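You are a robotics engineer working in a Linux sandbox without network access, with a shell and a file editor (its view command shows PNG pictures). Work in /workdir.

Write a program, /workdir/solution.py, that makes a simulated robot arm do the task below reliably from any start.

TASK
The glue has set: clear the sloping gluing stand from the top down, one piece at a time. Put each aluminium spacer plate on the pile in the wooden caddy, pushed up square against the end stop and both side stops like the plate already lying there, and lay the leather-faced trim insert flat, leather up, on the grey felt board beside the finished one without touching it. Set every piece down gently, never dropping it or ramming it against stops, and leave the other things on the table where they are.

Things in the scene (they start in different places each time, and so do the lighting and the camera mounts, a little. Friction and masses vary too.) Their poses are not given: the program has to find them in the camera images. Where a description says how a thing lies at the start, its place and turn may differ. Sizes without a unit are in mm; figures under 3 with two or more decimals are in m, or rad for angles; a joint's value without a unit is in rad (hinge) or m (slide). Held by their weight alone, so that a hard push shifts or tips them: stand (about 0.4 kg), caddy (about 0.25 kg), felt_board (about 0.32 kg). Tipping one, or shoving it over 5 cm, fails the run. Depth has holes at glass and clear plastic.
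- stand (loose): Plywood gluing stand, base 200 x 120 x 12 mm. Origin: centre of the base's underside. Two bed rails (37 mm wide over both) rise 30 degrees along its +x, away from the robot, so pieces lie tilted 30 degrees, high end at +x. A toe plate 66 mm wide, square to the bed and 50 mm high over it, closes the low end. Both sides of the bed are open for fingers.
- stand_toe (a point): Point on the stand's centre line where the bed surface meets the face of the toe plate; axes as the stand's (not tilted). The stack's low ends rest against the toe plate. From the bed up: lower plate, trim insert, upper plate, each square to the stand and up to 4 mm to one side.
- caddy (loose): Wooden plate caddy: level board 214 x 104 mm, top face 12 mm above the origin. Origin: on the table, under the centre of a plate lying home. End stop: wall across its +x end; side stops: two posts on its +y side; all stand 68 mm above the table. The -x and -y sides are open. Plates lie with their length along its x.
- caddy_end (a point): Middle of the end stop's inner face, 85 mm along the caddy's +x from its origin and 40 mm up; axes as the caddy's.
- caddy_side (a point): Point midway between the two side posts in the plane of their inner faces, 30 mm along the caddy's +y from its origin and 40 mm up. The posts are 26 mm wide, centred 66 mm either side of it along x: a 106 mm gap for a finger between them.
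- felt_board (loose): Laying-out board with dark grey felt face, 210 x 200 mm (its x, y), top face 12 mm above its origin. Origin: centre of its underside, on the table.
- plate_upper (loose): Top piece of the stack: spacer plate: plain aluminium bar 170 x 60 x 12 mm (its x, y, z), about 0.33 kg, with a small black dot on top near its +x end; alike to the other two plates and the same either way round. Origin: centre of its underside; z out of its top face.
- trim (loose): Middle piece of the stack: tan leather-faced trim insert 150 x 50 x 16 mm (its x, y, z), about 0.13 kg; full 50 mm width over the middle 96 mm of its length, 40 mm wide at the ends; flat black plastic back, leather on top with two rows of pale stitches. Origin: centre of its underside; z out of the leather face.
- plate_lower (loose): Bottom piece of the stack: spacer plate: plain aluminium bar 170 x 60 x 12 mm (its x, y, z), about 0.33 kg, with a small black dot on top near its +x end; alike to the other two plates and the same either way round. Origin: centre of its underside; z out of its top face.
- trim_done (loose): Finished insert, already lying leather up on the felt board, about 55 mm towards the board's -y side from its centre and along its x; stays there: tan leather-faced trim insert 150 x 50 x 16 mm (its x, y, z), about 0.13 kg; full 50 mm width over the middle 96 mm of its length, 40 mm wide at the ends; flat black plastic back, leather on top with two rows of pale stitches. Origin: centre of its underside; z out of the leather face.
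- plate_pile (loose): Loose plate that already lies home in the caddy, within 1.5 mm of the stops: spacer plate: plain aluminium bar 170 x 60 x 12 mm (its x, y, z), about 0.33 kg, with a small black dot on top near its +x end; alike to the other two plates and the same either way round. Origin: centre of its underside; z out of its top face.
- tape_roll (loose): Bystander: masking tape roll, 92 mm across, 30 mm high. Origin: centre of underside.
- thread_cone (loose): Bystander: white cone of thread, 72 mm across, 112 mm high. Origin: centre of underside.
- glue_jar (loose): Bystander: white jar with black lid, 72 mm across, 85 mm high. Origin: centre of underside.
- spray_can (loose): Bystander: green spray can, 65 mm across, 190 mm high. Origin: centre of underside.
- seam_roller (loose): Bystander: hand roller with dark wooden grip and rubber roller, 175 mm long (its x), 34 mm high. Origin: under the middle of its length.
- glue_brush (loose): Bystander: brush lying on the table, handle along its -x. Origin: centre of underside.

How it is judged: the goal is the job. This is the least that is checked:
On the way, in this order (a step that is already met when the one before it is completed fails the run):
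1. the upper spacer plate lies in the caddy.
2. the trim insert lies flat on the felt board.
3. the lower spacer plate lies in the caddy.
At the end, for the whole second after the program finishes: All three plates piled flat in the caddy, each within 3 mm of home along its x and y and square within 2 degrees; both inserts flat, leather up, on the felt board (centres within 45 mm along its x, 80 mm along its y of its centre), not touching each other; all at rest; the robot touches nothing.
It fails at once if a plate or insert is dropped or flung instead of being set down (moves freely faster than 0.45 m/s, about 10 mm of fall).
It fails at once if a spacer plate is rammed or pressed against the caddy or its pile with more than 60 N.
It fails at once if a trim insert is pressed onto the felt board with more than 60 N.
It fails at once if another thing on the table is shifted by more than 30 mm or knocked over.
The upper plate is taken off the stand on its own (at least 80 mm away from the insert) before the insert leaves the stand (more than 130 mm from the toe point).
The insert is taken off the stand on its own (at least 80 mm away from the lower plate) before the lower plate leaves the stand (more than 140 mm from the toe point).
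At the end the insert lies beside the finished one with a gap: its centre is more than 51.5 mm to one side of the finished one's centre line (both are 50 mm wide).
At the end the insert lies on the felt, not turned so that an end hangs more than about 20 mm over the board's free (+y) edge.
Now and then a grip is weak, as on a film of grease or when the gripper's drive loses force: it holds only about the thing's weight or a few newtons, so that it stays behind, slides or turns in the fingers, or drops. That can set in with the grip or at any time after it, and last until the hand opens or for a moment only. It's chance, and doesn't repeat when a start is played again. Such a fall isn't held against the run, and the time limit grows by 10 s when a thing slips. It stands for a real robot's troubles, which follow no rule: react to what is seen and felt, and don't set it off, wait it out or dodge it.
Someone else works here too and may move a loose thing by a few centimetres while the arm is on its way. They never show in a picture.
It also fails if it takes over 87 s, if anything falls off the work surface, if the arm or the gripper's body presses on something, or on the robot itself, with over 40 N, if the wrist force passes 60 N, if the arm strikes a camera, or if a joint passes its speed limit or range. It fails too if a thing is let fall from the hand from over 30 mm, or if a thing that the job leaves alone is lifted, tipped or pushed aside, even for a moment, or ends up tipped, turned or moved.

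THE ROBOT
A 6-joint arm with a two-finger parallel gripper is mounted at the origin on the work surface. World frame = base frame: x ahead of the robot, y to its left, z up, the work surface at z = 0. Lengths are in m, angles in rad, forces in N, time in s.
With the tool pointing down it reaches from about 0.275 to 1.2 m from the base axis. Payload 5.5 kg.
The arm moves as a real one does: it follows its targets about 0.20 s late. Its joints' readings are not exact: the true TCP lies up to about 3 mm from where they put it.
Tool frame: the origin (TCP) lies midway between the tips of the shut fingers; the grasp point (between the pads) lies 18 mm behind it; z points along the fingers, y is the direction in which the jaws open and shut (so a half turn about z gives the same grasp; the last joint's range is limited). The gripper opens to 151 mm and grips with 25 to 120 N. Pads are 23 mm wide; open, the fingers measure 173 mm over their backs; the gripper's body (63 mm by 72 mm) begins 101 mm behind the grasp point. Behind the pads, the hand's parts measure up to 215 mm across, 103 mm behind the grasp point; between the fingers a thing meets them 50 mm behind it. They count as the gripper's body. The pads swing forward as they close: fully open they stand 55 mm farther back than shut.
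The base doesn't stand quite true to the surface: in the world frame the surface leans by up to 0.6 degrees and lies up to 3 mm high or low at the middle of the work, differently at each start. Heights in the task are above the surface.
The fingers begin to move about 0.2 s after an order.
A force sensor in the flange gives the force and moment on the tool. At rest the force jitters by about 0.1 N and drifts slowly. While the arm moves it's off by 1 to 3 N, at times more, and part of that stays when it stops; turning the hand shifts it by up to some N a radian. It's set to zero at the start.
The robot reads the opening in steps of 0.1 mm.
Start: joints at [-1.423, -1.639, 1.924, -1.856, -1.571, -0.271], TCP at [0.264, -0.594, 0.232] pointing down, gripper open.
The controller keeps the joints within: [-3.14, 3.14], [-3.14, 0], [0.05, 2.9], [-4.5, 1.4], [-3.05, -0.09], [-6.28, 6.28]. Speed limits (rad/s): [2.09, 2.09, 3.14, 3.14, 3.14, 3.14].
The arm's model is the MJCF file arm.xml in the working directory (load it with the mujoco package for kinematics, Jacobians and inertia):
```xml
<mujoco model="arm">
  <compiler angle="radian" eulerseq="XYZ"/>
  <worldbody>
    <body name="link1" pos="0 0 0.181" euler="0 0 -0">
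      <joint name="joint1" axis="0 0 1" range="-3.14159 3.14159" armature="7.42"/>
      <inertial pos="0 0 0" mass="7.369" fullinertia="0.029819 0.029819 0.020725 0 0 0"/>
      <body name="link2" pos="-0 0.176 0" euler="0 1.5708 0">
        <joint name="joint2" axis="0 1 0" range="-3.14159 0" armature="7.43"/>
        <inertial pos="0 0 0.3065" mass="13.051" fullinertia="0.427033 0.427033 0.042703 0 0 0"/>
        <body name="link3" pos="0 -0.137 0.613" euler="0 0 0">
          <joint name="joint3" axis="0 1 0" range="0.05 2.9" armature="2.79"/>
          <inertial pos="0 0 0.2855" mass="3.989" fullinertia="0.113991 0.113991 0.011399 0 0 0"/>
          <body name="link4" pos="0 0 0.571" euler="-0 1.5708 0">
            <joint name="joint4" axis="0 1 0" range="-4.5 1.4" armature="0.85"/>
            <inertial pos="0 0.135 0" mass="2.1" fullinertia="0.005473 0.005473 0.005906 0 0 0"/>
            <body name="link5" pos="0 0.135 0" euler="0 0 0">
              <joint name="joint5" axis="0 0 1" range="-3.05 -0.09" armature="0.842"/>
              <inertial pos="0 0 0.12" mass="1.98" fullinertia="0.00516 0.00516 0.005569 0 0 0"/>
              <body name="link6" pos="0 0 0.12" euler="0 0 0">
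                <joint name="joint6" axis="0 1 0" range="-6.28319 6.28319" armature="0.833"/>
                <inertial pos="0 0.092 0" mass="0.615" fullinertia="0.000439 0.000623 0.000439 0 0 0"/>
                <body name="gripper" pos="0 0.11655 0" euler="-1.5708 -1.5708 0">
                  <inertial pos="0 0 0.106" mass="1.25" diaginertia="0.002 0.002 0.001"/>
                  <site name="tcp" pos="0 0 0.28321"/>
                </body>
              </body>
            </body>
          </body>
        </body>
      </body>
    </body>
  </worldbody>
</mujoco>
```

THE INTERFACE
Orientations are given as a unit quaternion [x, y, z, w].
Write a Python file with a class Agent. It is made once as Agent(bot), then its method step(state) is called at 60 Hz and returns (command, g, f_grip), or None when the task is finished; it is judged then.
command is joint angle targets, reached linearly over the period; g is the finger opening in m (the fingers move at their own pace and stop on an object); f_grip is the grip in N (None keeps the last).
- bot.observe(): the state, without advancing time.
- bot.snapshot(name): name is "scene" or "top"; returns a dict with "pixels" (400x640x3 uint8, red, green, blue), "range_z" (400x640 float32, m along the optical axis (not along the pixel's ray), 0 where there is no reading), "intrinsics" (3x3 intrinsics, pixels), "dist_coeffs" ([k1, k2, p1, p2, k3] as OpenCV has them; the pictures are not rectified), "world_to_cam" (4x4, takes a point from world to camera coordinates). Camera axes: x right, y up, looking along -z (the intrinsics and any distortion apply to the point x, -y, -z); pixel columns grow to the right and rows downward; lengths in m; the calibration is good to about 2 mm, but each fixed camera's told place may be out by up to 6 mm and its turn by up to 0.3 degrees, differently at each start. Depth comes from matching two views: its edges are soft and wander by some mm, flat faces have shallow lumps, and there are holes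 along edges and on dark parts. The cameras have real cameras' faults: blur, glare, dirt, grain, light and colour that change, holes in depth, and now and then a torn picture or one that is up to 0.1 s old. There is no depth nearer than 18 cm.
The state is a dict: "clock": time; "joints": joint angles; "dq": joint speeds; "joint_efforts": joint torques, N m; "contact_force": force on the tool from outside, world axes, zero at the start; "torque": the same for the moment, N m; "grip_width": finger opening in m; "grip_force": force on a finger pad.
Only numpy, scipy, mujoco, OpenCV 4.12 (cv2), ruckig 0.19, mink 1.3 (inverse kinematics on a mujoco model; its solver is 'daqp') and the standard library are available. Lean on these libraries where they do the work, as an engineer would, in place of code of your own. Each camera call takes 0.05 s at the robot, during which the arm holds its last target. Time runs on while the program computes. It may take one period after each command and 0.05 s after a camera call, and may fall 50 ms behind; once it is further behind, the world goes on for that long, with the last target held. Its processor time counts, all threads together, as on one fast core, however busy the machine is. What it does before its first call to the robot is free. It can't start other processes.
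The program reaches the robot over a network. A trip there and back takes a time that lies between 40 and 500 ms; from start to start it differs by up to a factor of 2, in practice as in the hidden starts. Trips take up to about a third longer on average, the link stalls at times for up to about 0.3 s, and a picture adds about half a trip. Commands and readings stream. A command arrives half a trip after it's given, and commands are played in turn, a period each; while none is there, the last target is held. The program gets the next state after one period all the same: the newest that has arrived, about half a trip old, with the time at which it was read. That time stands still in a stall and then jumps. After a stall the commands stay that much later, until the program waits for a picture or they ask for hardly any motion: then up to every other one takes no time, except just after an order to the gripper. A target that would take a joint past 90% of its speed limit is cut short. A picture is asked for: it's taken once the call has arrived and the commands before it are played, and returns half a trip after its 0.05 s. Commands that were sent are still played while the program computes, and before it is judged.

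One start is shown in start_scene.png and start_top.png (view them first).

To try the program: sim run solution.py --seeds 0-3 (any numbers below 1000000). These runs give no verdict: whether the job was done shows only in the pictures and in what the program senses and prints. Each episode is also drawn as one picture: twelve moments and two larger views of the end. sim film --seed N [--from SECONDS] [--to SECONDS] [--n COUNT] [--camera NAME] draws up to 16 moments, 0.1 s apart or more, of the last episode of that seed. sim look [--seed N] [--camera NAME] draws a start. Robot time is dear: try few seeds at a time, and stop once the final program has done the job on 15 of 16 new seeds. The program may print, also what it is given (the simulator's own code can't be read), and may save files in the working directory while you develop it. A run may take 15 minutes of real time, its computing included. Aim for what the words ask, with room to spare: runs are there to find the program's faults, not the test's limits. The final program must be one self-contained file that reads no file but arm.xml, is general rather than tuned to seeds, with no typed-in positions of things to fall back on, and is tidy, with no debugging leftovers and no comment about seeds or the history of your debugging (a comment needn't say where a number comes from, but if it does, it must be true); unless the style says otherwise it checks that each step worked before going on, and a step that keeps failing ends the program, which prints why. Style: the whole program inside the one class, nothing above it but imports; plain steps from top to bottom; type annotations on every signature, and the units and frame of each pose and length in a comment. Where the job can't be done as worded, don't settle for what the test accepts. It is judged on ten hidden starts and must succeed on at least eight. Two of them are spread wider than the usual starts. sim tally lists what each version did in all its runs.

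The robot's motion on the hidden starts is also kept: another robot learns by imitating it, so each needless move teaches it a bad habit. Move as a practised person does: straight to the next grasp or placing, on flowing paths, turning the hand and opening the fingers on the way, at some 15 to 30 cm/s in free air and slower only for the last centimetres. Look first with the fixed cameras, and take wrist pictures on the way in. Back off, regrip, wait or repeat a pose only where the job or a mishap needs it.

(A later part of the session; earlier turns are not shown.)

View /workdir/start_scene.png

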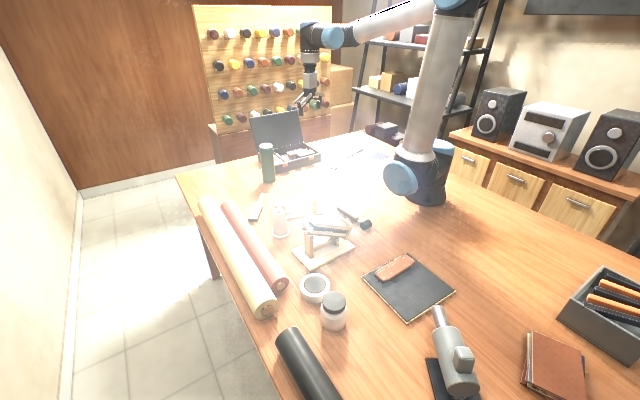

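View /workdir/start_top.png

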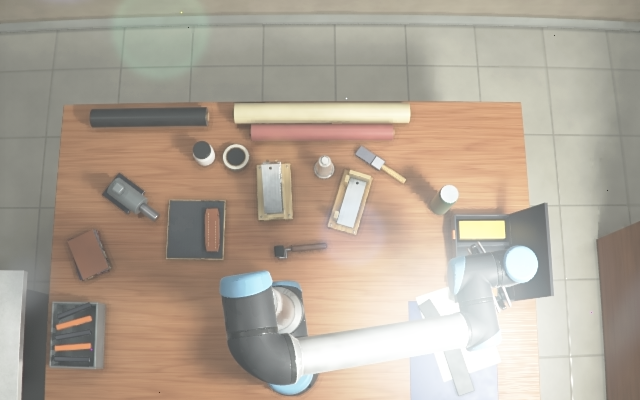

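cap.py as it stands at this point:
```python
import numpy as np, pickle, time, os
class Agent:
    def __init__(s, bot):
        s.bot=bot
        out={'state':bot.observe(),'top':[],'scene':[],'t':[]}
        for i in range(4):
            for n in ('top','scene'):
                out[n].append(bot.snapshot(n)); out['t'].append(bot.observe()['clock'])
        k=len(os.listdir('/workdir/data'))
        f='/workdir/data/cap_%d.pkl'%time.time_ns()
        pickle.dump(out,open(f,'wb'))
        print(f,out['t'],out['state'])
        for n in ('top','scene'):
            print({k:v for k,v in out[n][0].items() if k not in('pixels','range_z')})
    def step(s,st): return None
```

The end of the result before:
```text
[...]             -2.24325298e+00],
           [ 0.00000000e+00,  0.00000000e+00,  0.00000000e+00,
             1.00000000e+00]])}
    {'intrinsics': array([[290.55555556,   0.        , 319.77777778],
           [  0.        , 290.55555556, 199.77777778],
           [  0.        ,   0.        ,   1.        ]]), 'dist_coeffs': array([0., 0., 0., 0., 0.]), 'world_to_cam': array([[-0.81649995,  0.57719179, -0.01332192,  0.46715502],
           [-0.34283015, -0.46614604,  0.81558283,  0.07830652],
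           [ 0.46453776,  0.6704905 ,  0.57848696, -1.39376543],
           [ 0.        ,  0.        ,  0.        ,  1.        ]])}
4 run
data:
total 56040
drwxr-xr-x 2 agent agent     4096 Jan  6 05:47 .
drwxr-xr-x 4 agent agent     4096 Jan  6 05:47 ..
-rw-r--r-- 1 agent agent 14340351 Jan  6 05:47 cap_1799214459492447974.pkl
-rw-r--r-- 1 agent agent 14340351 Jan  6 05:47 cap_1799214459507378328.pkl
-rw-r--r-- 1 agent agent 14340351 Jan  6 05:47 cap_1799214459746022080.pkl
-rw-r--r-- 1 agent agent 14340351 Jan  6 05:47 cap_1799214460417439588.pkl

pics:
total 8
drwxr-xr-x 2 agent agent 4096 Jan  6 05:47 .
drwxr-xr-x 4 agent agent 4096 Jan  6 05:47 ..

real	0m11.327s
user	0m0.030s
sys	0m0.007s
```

```bash
cd /workdir; cd data; mv *746022080.pkl s0.pkl; mv *417439588.pkl s1.pkl; mv *507378328.pkl s2.pkl; mv *492447974.pkl s3.pkl; cd ..
cat > util.py <<'E'
import numpy as np, cv2, pickle
def load(s): return pickle.load(open(f'/workdir/data/s{s}.pkl','rb'))
def cloud(sn,z=None):
    z=sn['range_z'] if z is None else z
    v,u=np.mgrid[:400,:640]
    n=cv2.undistortPointsIter(np.stack([u,v],-1).reshape(-1,1,2).astype(np.float64),sn['intrinsics'],sn['dist_coeffs'],None,None,(3,30,1e-9)).reshape(400,640,2)
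    pc=np.stack([n[...,0]*z,-n[...,1]*z,-z],-1)
    T=np.linalg.inv(sn['world_to_cam'])
    P=pc@T[:3,:3].T+T[:3,3]
    P[z==0]=np.nan
    return P
def proj(sn,P):
    T=sn['world_to_cam'];c=P@T[:3,:3].T+T[:3,3]
    x=c[...,0]/-c[...,2];y=c[...,1]/c[...,2]
    r=1+sn['dist_coeffs'][0]*(x*x+y*y);K=sn['intrinsics']
    return np.stack([K[0,0]*x*r+K[0,2],K[1,1]*y*r+K[1,2]],-1)
def hc(h,lo=-.01,hi=.13):
    im=cv2.applyColorMap((np.clip((np.nan_to_num(h)-lo)/(hi-lo),0,1)*255).astype(np.uint8),cv2.COLORMAP_TURBO);im[np.isnan(h)]=0;return im
E
cat > v1.py <<'E'
from util import *
import sys
for s in range(4):
    d=load(s);rows=[]
    for n,(x0,x1,y0,y1) in (('top',(150,430,125,275)),('scene',(200,480,170,320))):
        sn=d[n][0];P=cloud(sn)
        a=sn['pixels'][...,::-1][y0:y1,x0:x1];b=hc(P[...,2])[y0:y1,x0:x1]
        rows.append(np.hstack([cv2.resize(a,None,fx=3.4,fy=3.4,interpolation=cv2.INTER_CUBIC),cv2.resize(b,None,fx=3.4,fy=3.4,interpolation=cv2.INTER_NEAREST)]))
    cv2.imwrite(f'pics/v{s}.png',np.vstack(rows))
E
python v1.py
```

View /workdir/pics/v0.png

View /workdir/pics/v1.png

View /workdir/pics/v2.png

View /workdir/pics/v3.png

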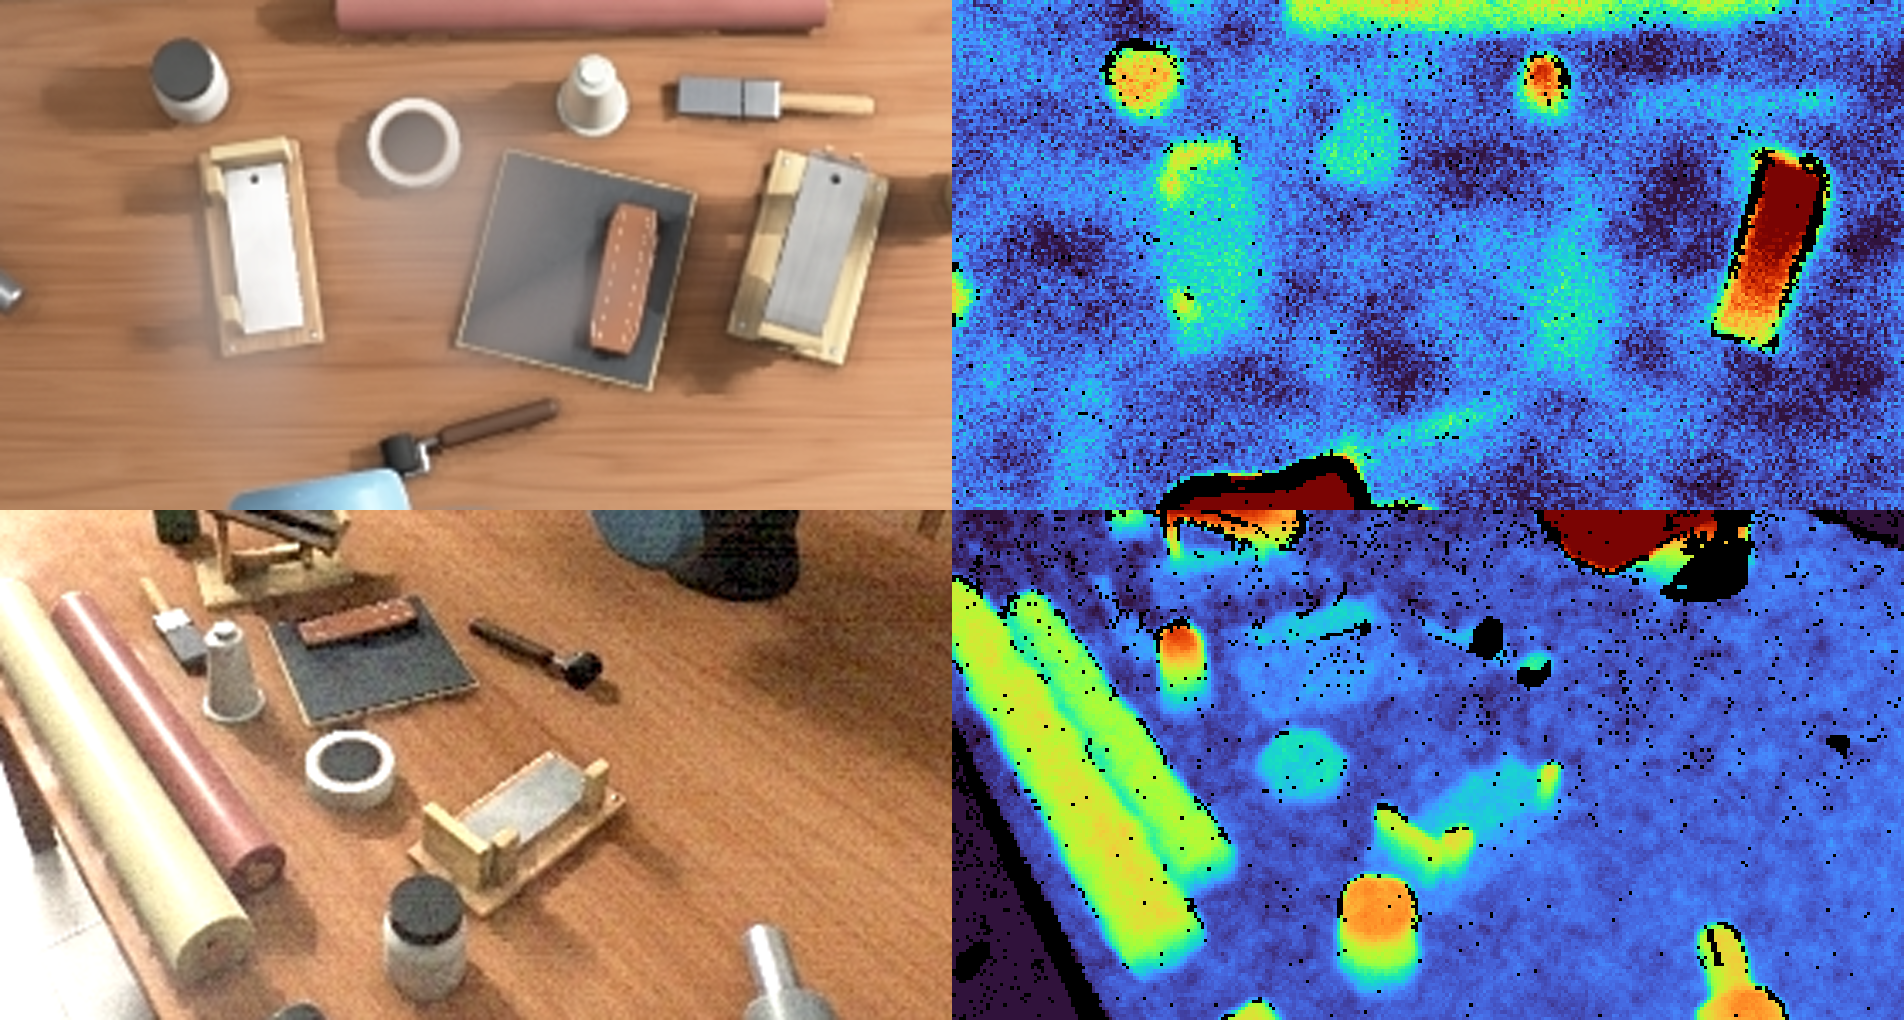

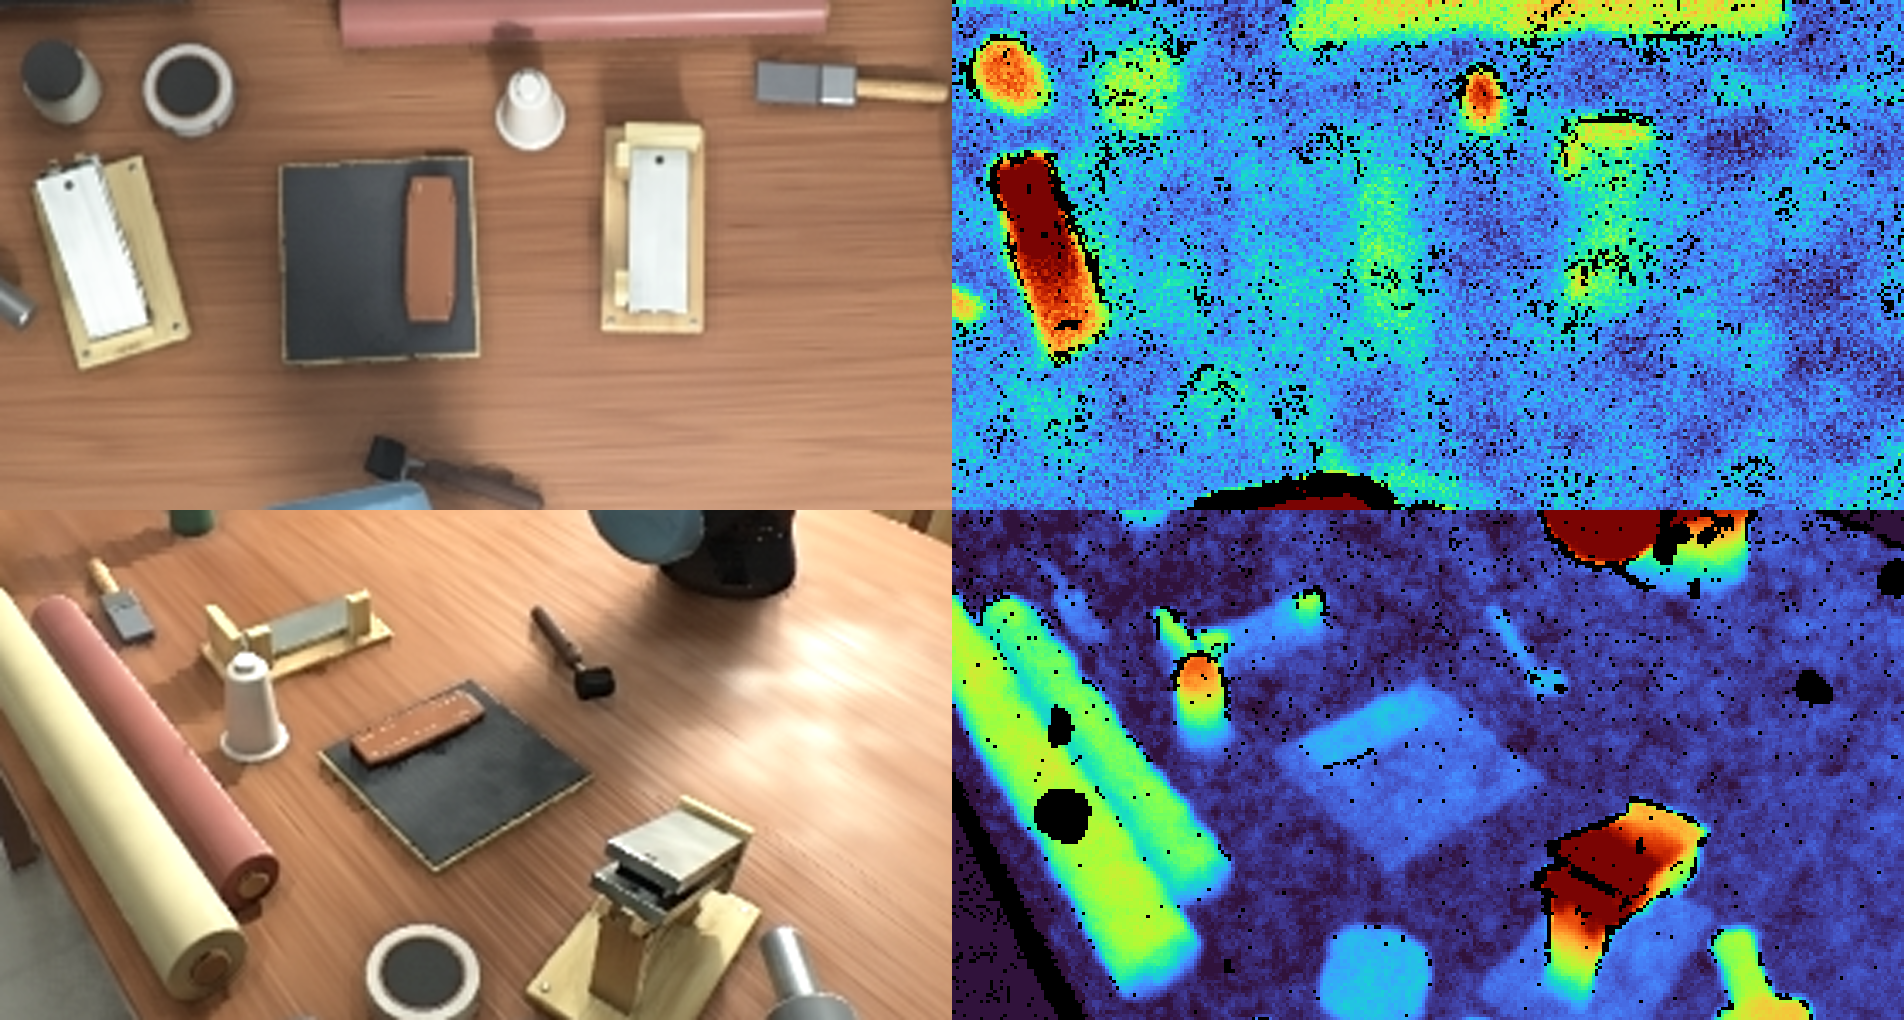

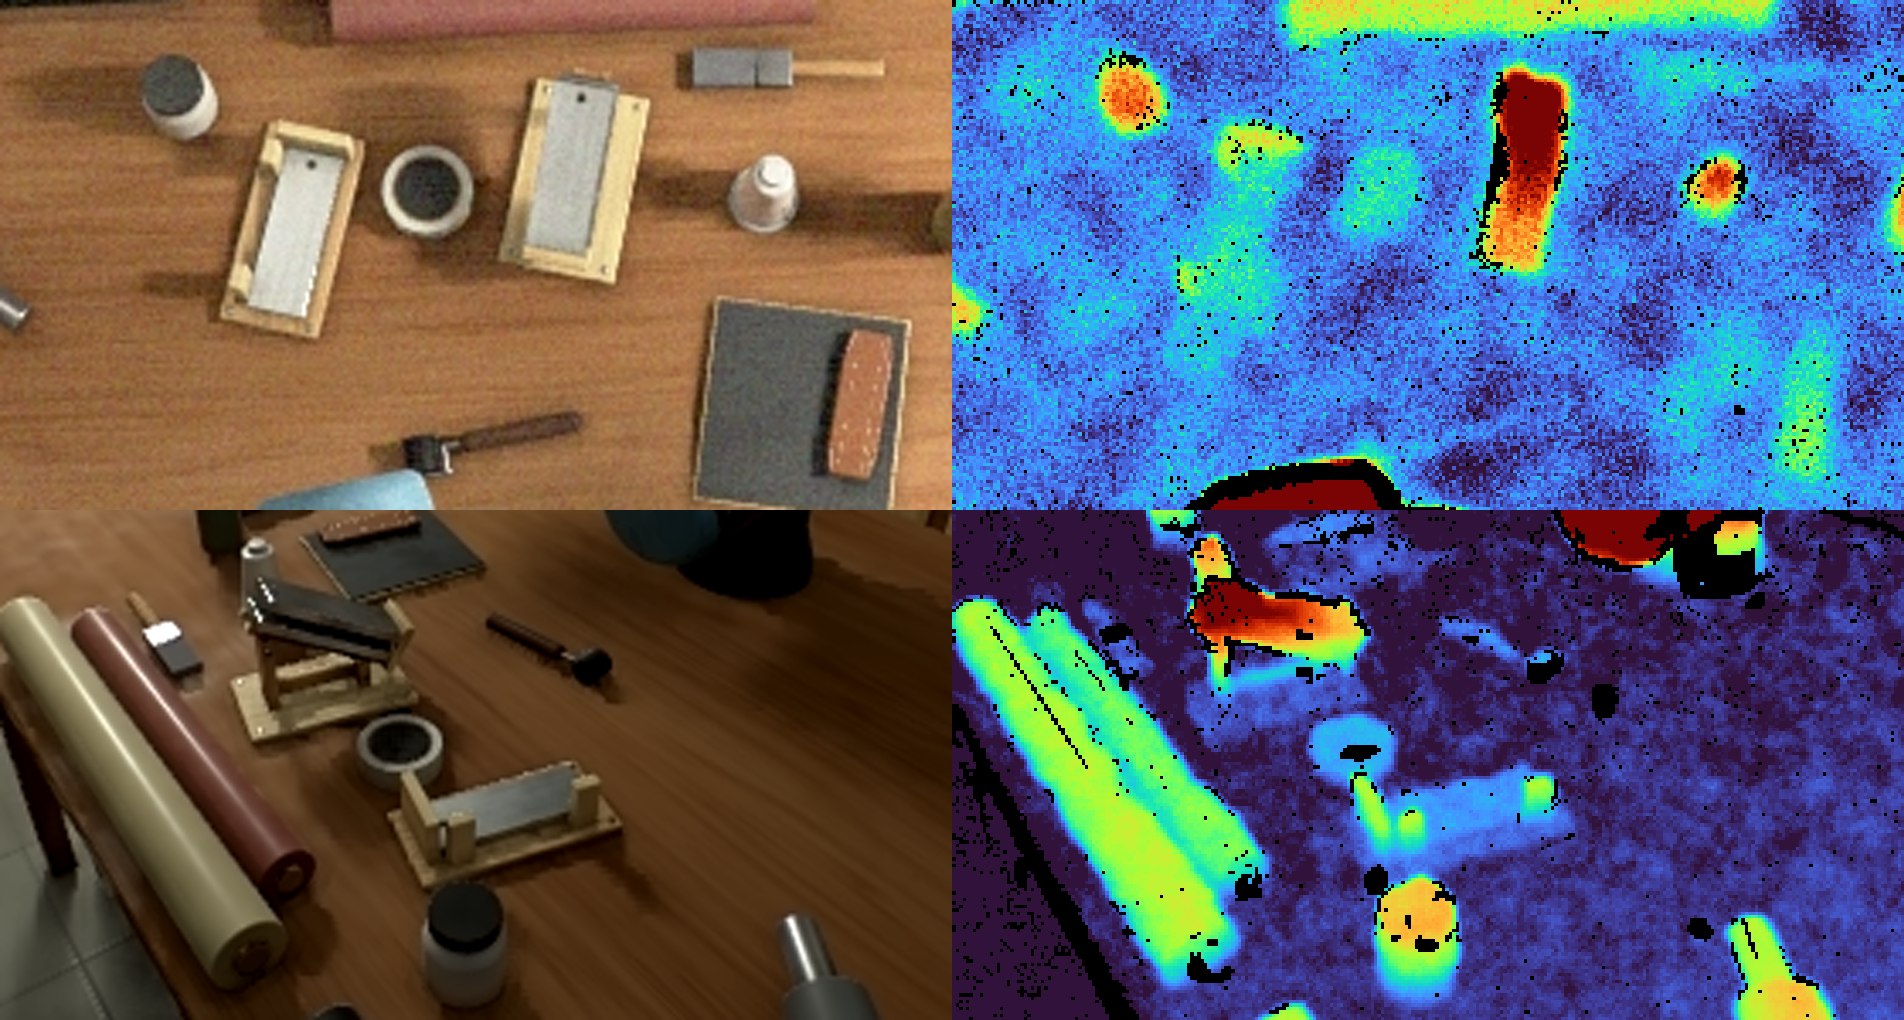

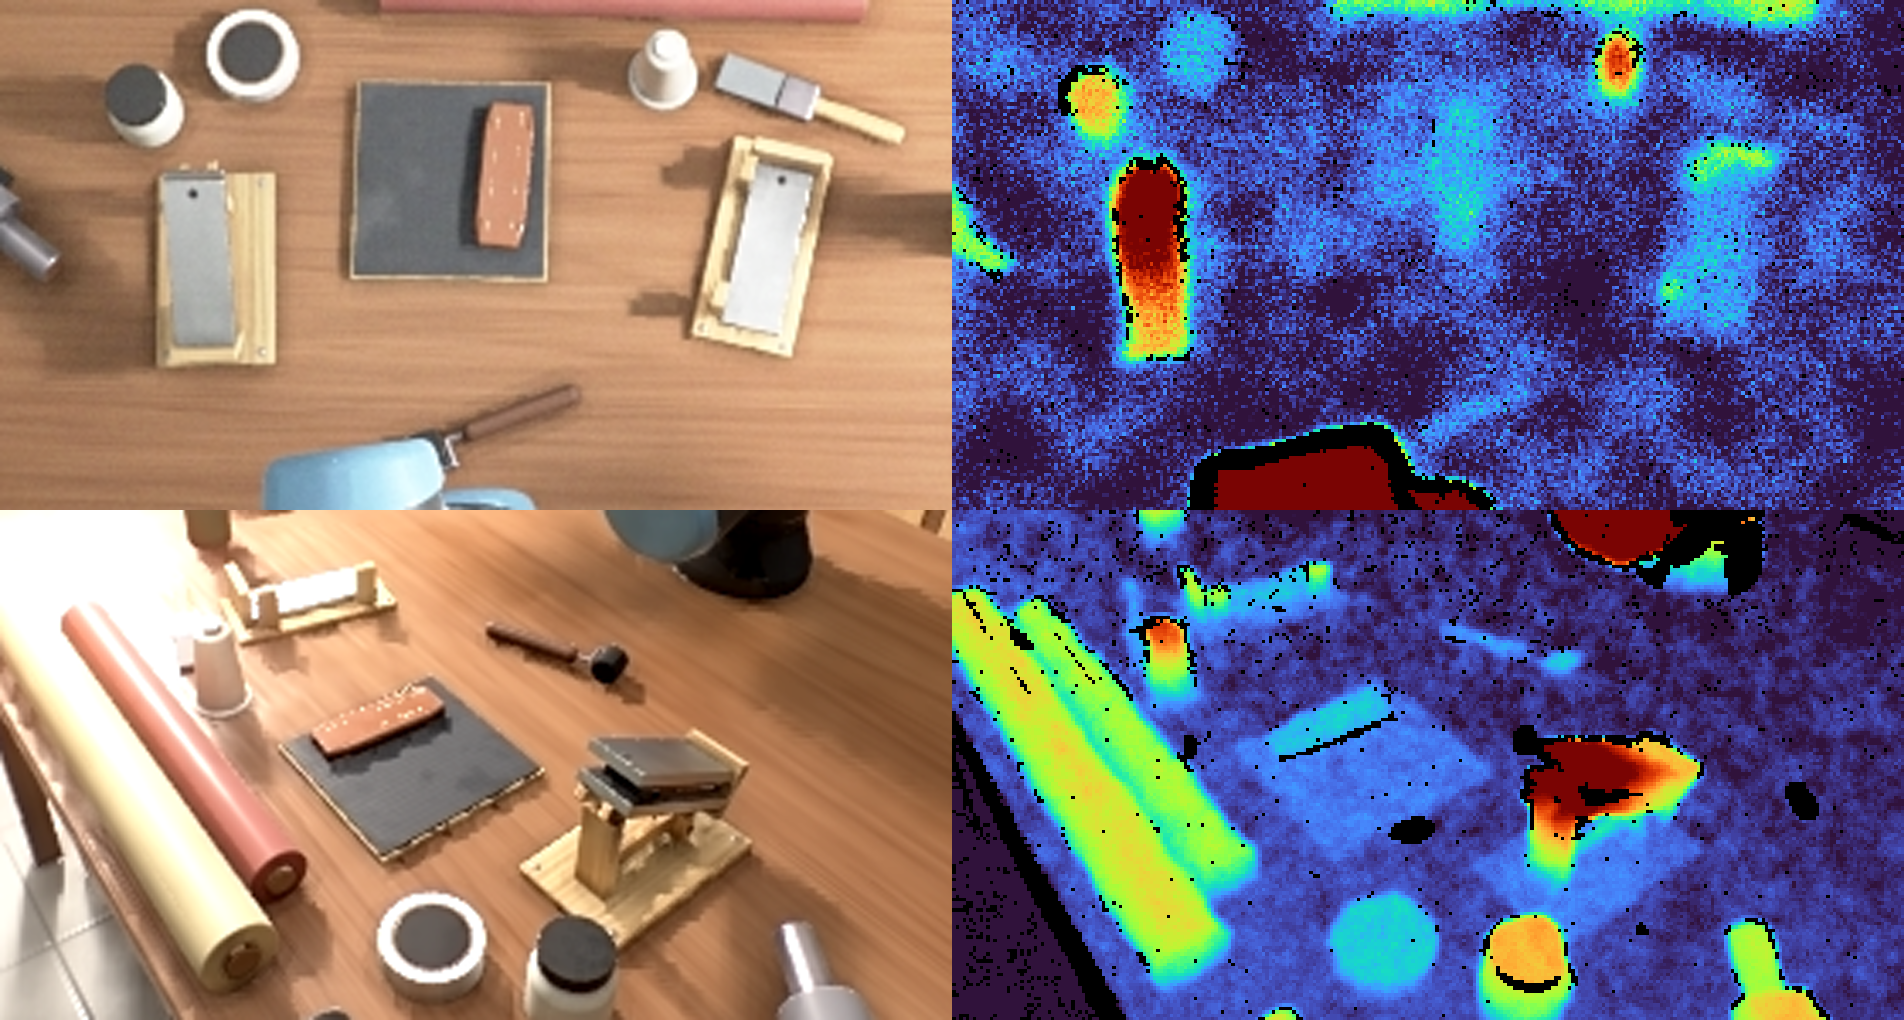

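```bash
cd /workdir; cat > cap.py <<'E'
import numpy as np, pickle, time, os
class Agent:
    def __init__(s, bot):
        out={'state':bot.observe(),'top':[],'scene':[],'t':[]}
        for i in range(2):
            for n in ('top','scene'):
                out[n].append(bot.snapshot(n)); out['t'].append(bot.observe()['clock'])
        f='/workdir/data/cap_%d.pkl'%time.time_ns()
        pickle.dump(out,open(f,'wb'))
        print(f,out['t'])
    def step(s,st): return None
E
sim run cap.py --seeds 4-15 > log.txt; python - <<'E'
import re,os
for s,f in re.findall(r'seed (\d+):.*?(/workdir/data/cap_\d+.pkl)',open('log.txt').read(),re.S): os.rename(f,f'data/s{s}.pkl')
E
grep pkl log.txt; sim look --seed 1; sim look --seed 1 --camera foo; ls pics
python - <<'E'
from util import *
for n,(x0,x1,y0,y1) in (('top',(100,500,100,330)),('scene',(170,570,130,360))):
    ims=[load(s)[n][0]['pixels'][y0:y1,x0:x1,::-1] for s in range(16)]
    cv2.imwrite(f'pics/all_{n}.png',cv2.resize(np.vstack([np.hstack(ims[i*4:i*4+4]) for i in range(4)]),None,fx=1.2,fy=1.2))
E
```

View /workdir/pics/all_top.png

View /workdir/pics/all_scene.png

```text
    /workdir/data/cap_1799214561117565180.pkl [0.1, 0.225, 0.3333, 0.45]
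    /workdir/data/cap_1799214561139034501.pkl [0.0917, 0.3667, 0.475, 0.6083]
    /workdir/data/cap_1799214561208513144.pkl [0.1, 0.2667, 0.3917, 0.5167]
    /workdir/data/cap_1799214561065033889.pkl [0.0917, 0.2167, 0.3417, 0.4583]
    /workdir/data/cap_1799214567572599682.pkl [0.1, 0.2167, 0.3417, 0.4583]
    /workdir/data/cap_1799214567676852908.pkl [0.1, 0.225, 0.3583, 0.4833]
    /workdir/data/cap_1799214568023023927.pkl [0.1, 0.2167, 0.3333, 0.4417]
    /workdir/data/cap_1799214567671761090.pkl [0.0917, 0.2083, 0.3167, 0.4833]
    /workdir/data/cap_1799214573446299994.pkl [0.1, 0.2417, 0.3667, 0.5167]
    /workdir/data/cap_1799214573717969877.pkl [0.0833, 0.2167, 0.3417, 0.4417]
    /workdir/data/cap_1799214573478928643.pkl [0.1083, 0.2167, 0.3333, 0.4333]
    /workdir/data/cap_1799214574068371312.pkl [0.125, 0.275, 0.425, 0.5667]
picture: /workdir/pics/look_1.png
look_1.png
v0.png
v1.png
v2.png
v3.png
refused: cameras: scene, top
```

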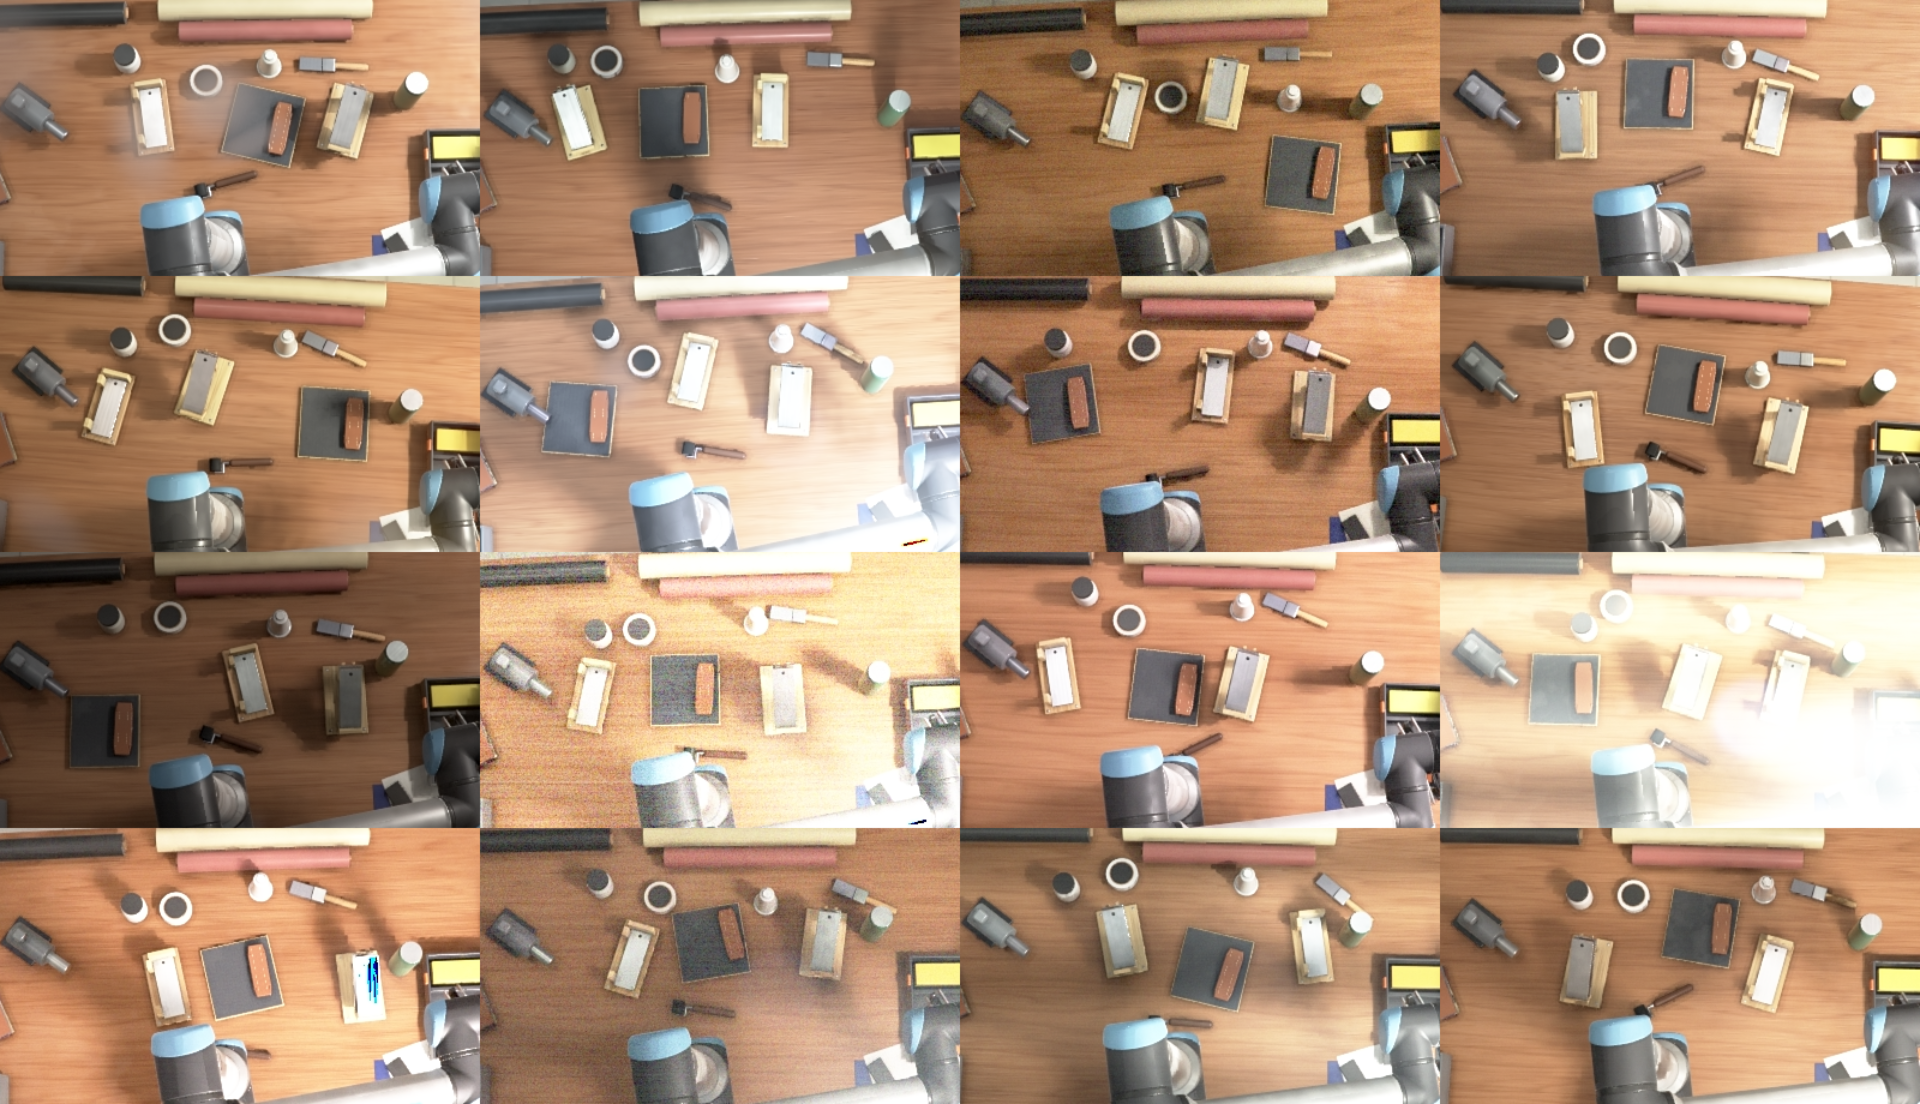

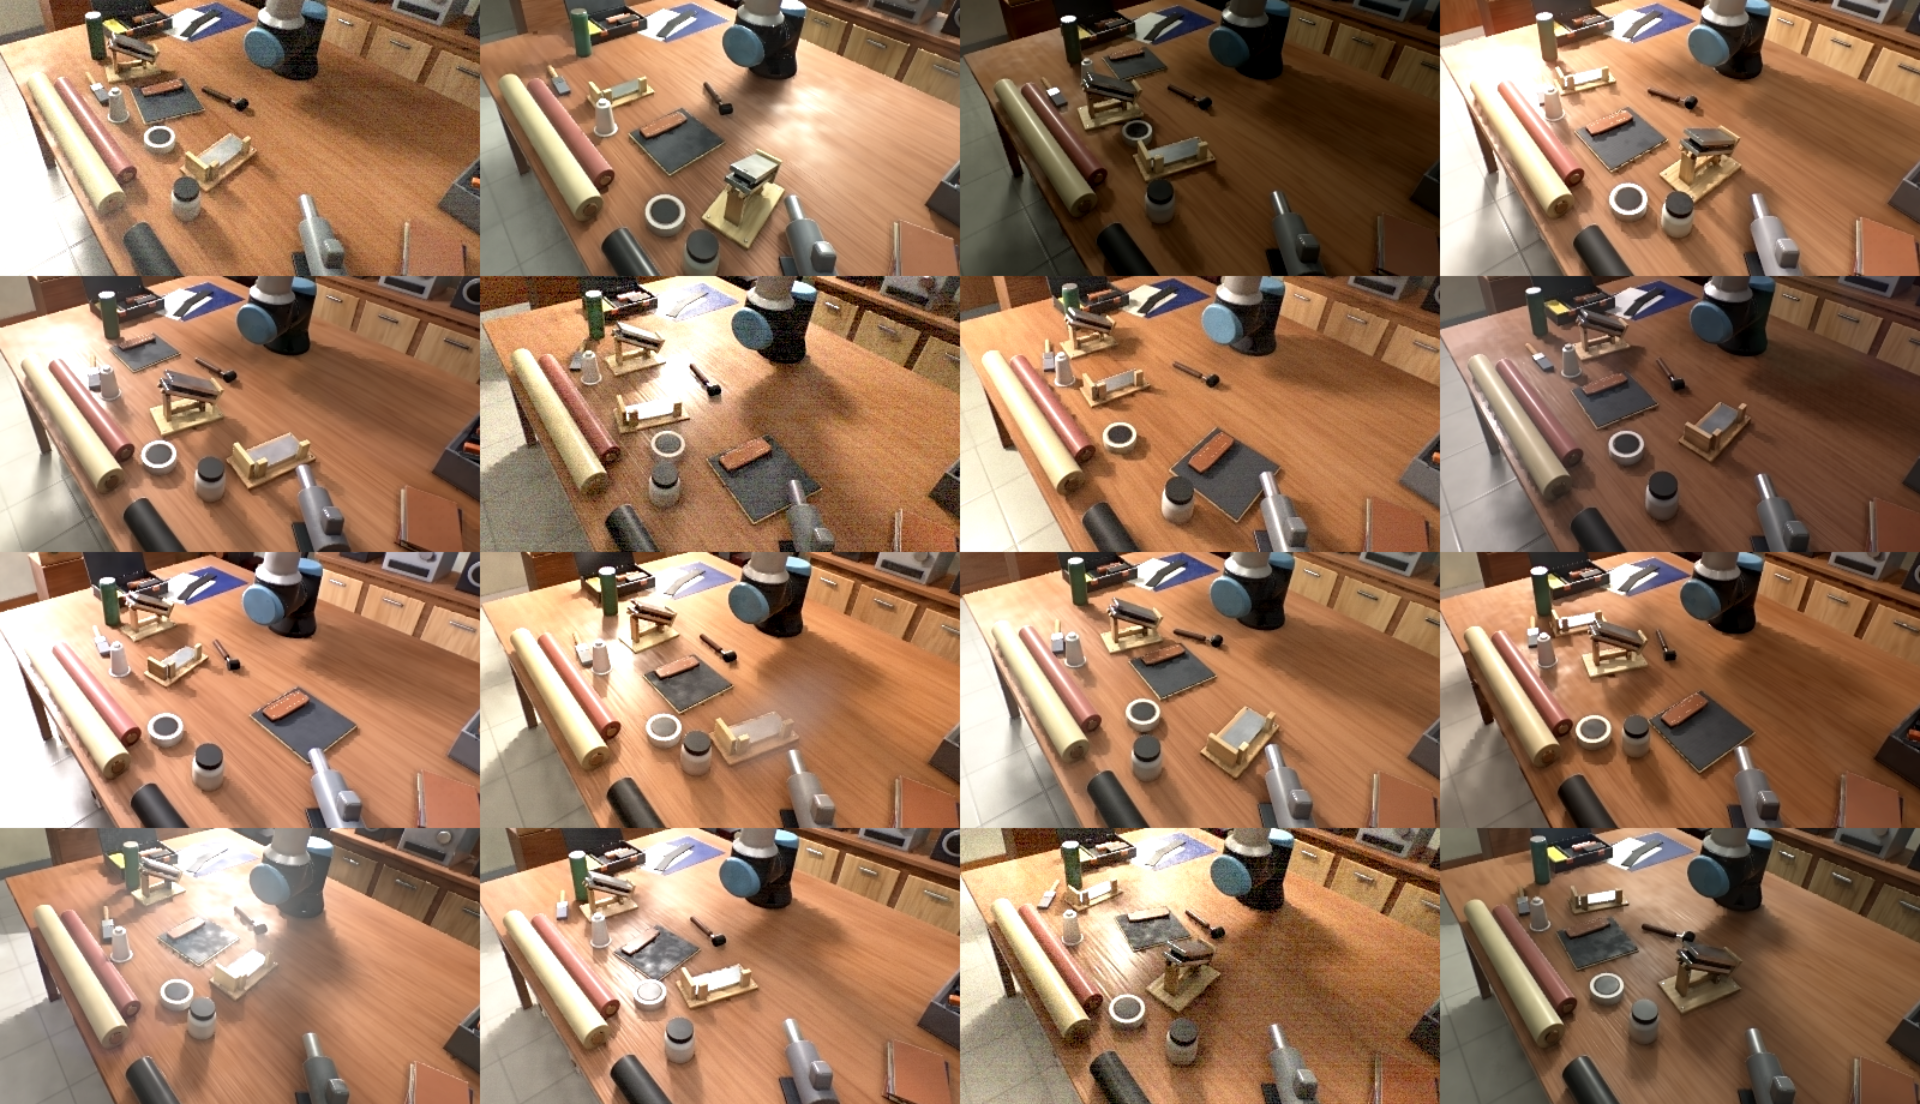

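```bash
cd /workdir; python - <<'E'
from util import *
def crop(s,n,cx,cy,r=45,k=7):
    d=load(s)[n]; im=np.mean([x['pixels'] for x in d],0).astype(np.uint8)
    return cv2.resize(im[cy-r:cy+r,cx-r:cx+r,::-1],None,fx=k,fy=k,interpolation=cv2.INTER_LANCZOS4)
a=[crop(1,'scene',392,295),crop(4,'scene',328,232),crop(15,'scene',392,248)]
b=[crop(4,'scene',395,280),crop(10,'scene',405,283),crop(11,'top',385,207)]
cv2.imwrite('pics/z.png',np.vstack([np.hstack(a),np.hstack(b)]))
E
```

View /workdir/pics/z.png

View /workdir/pics/look_1.png

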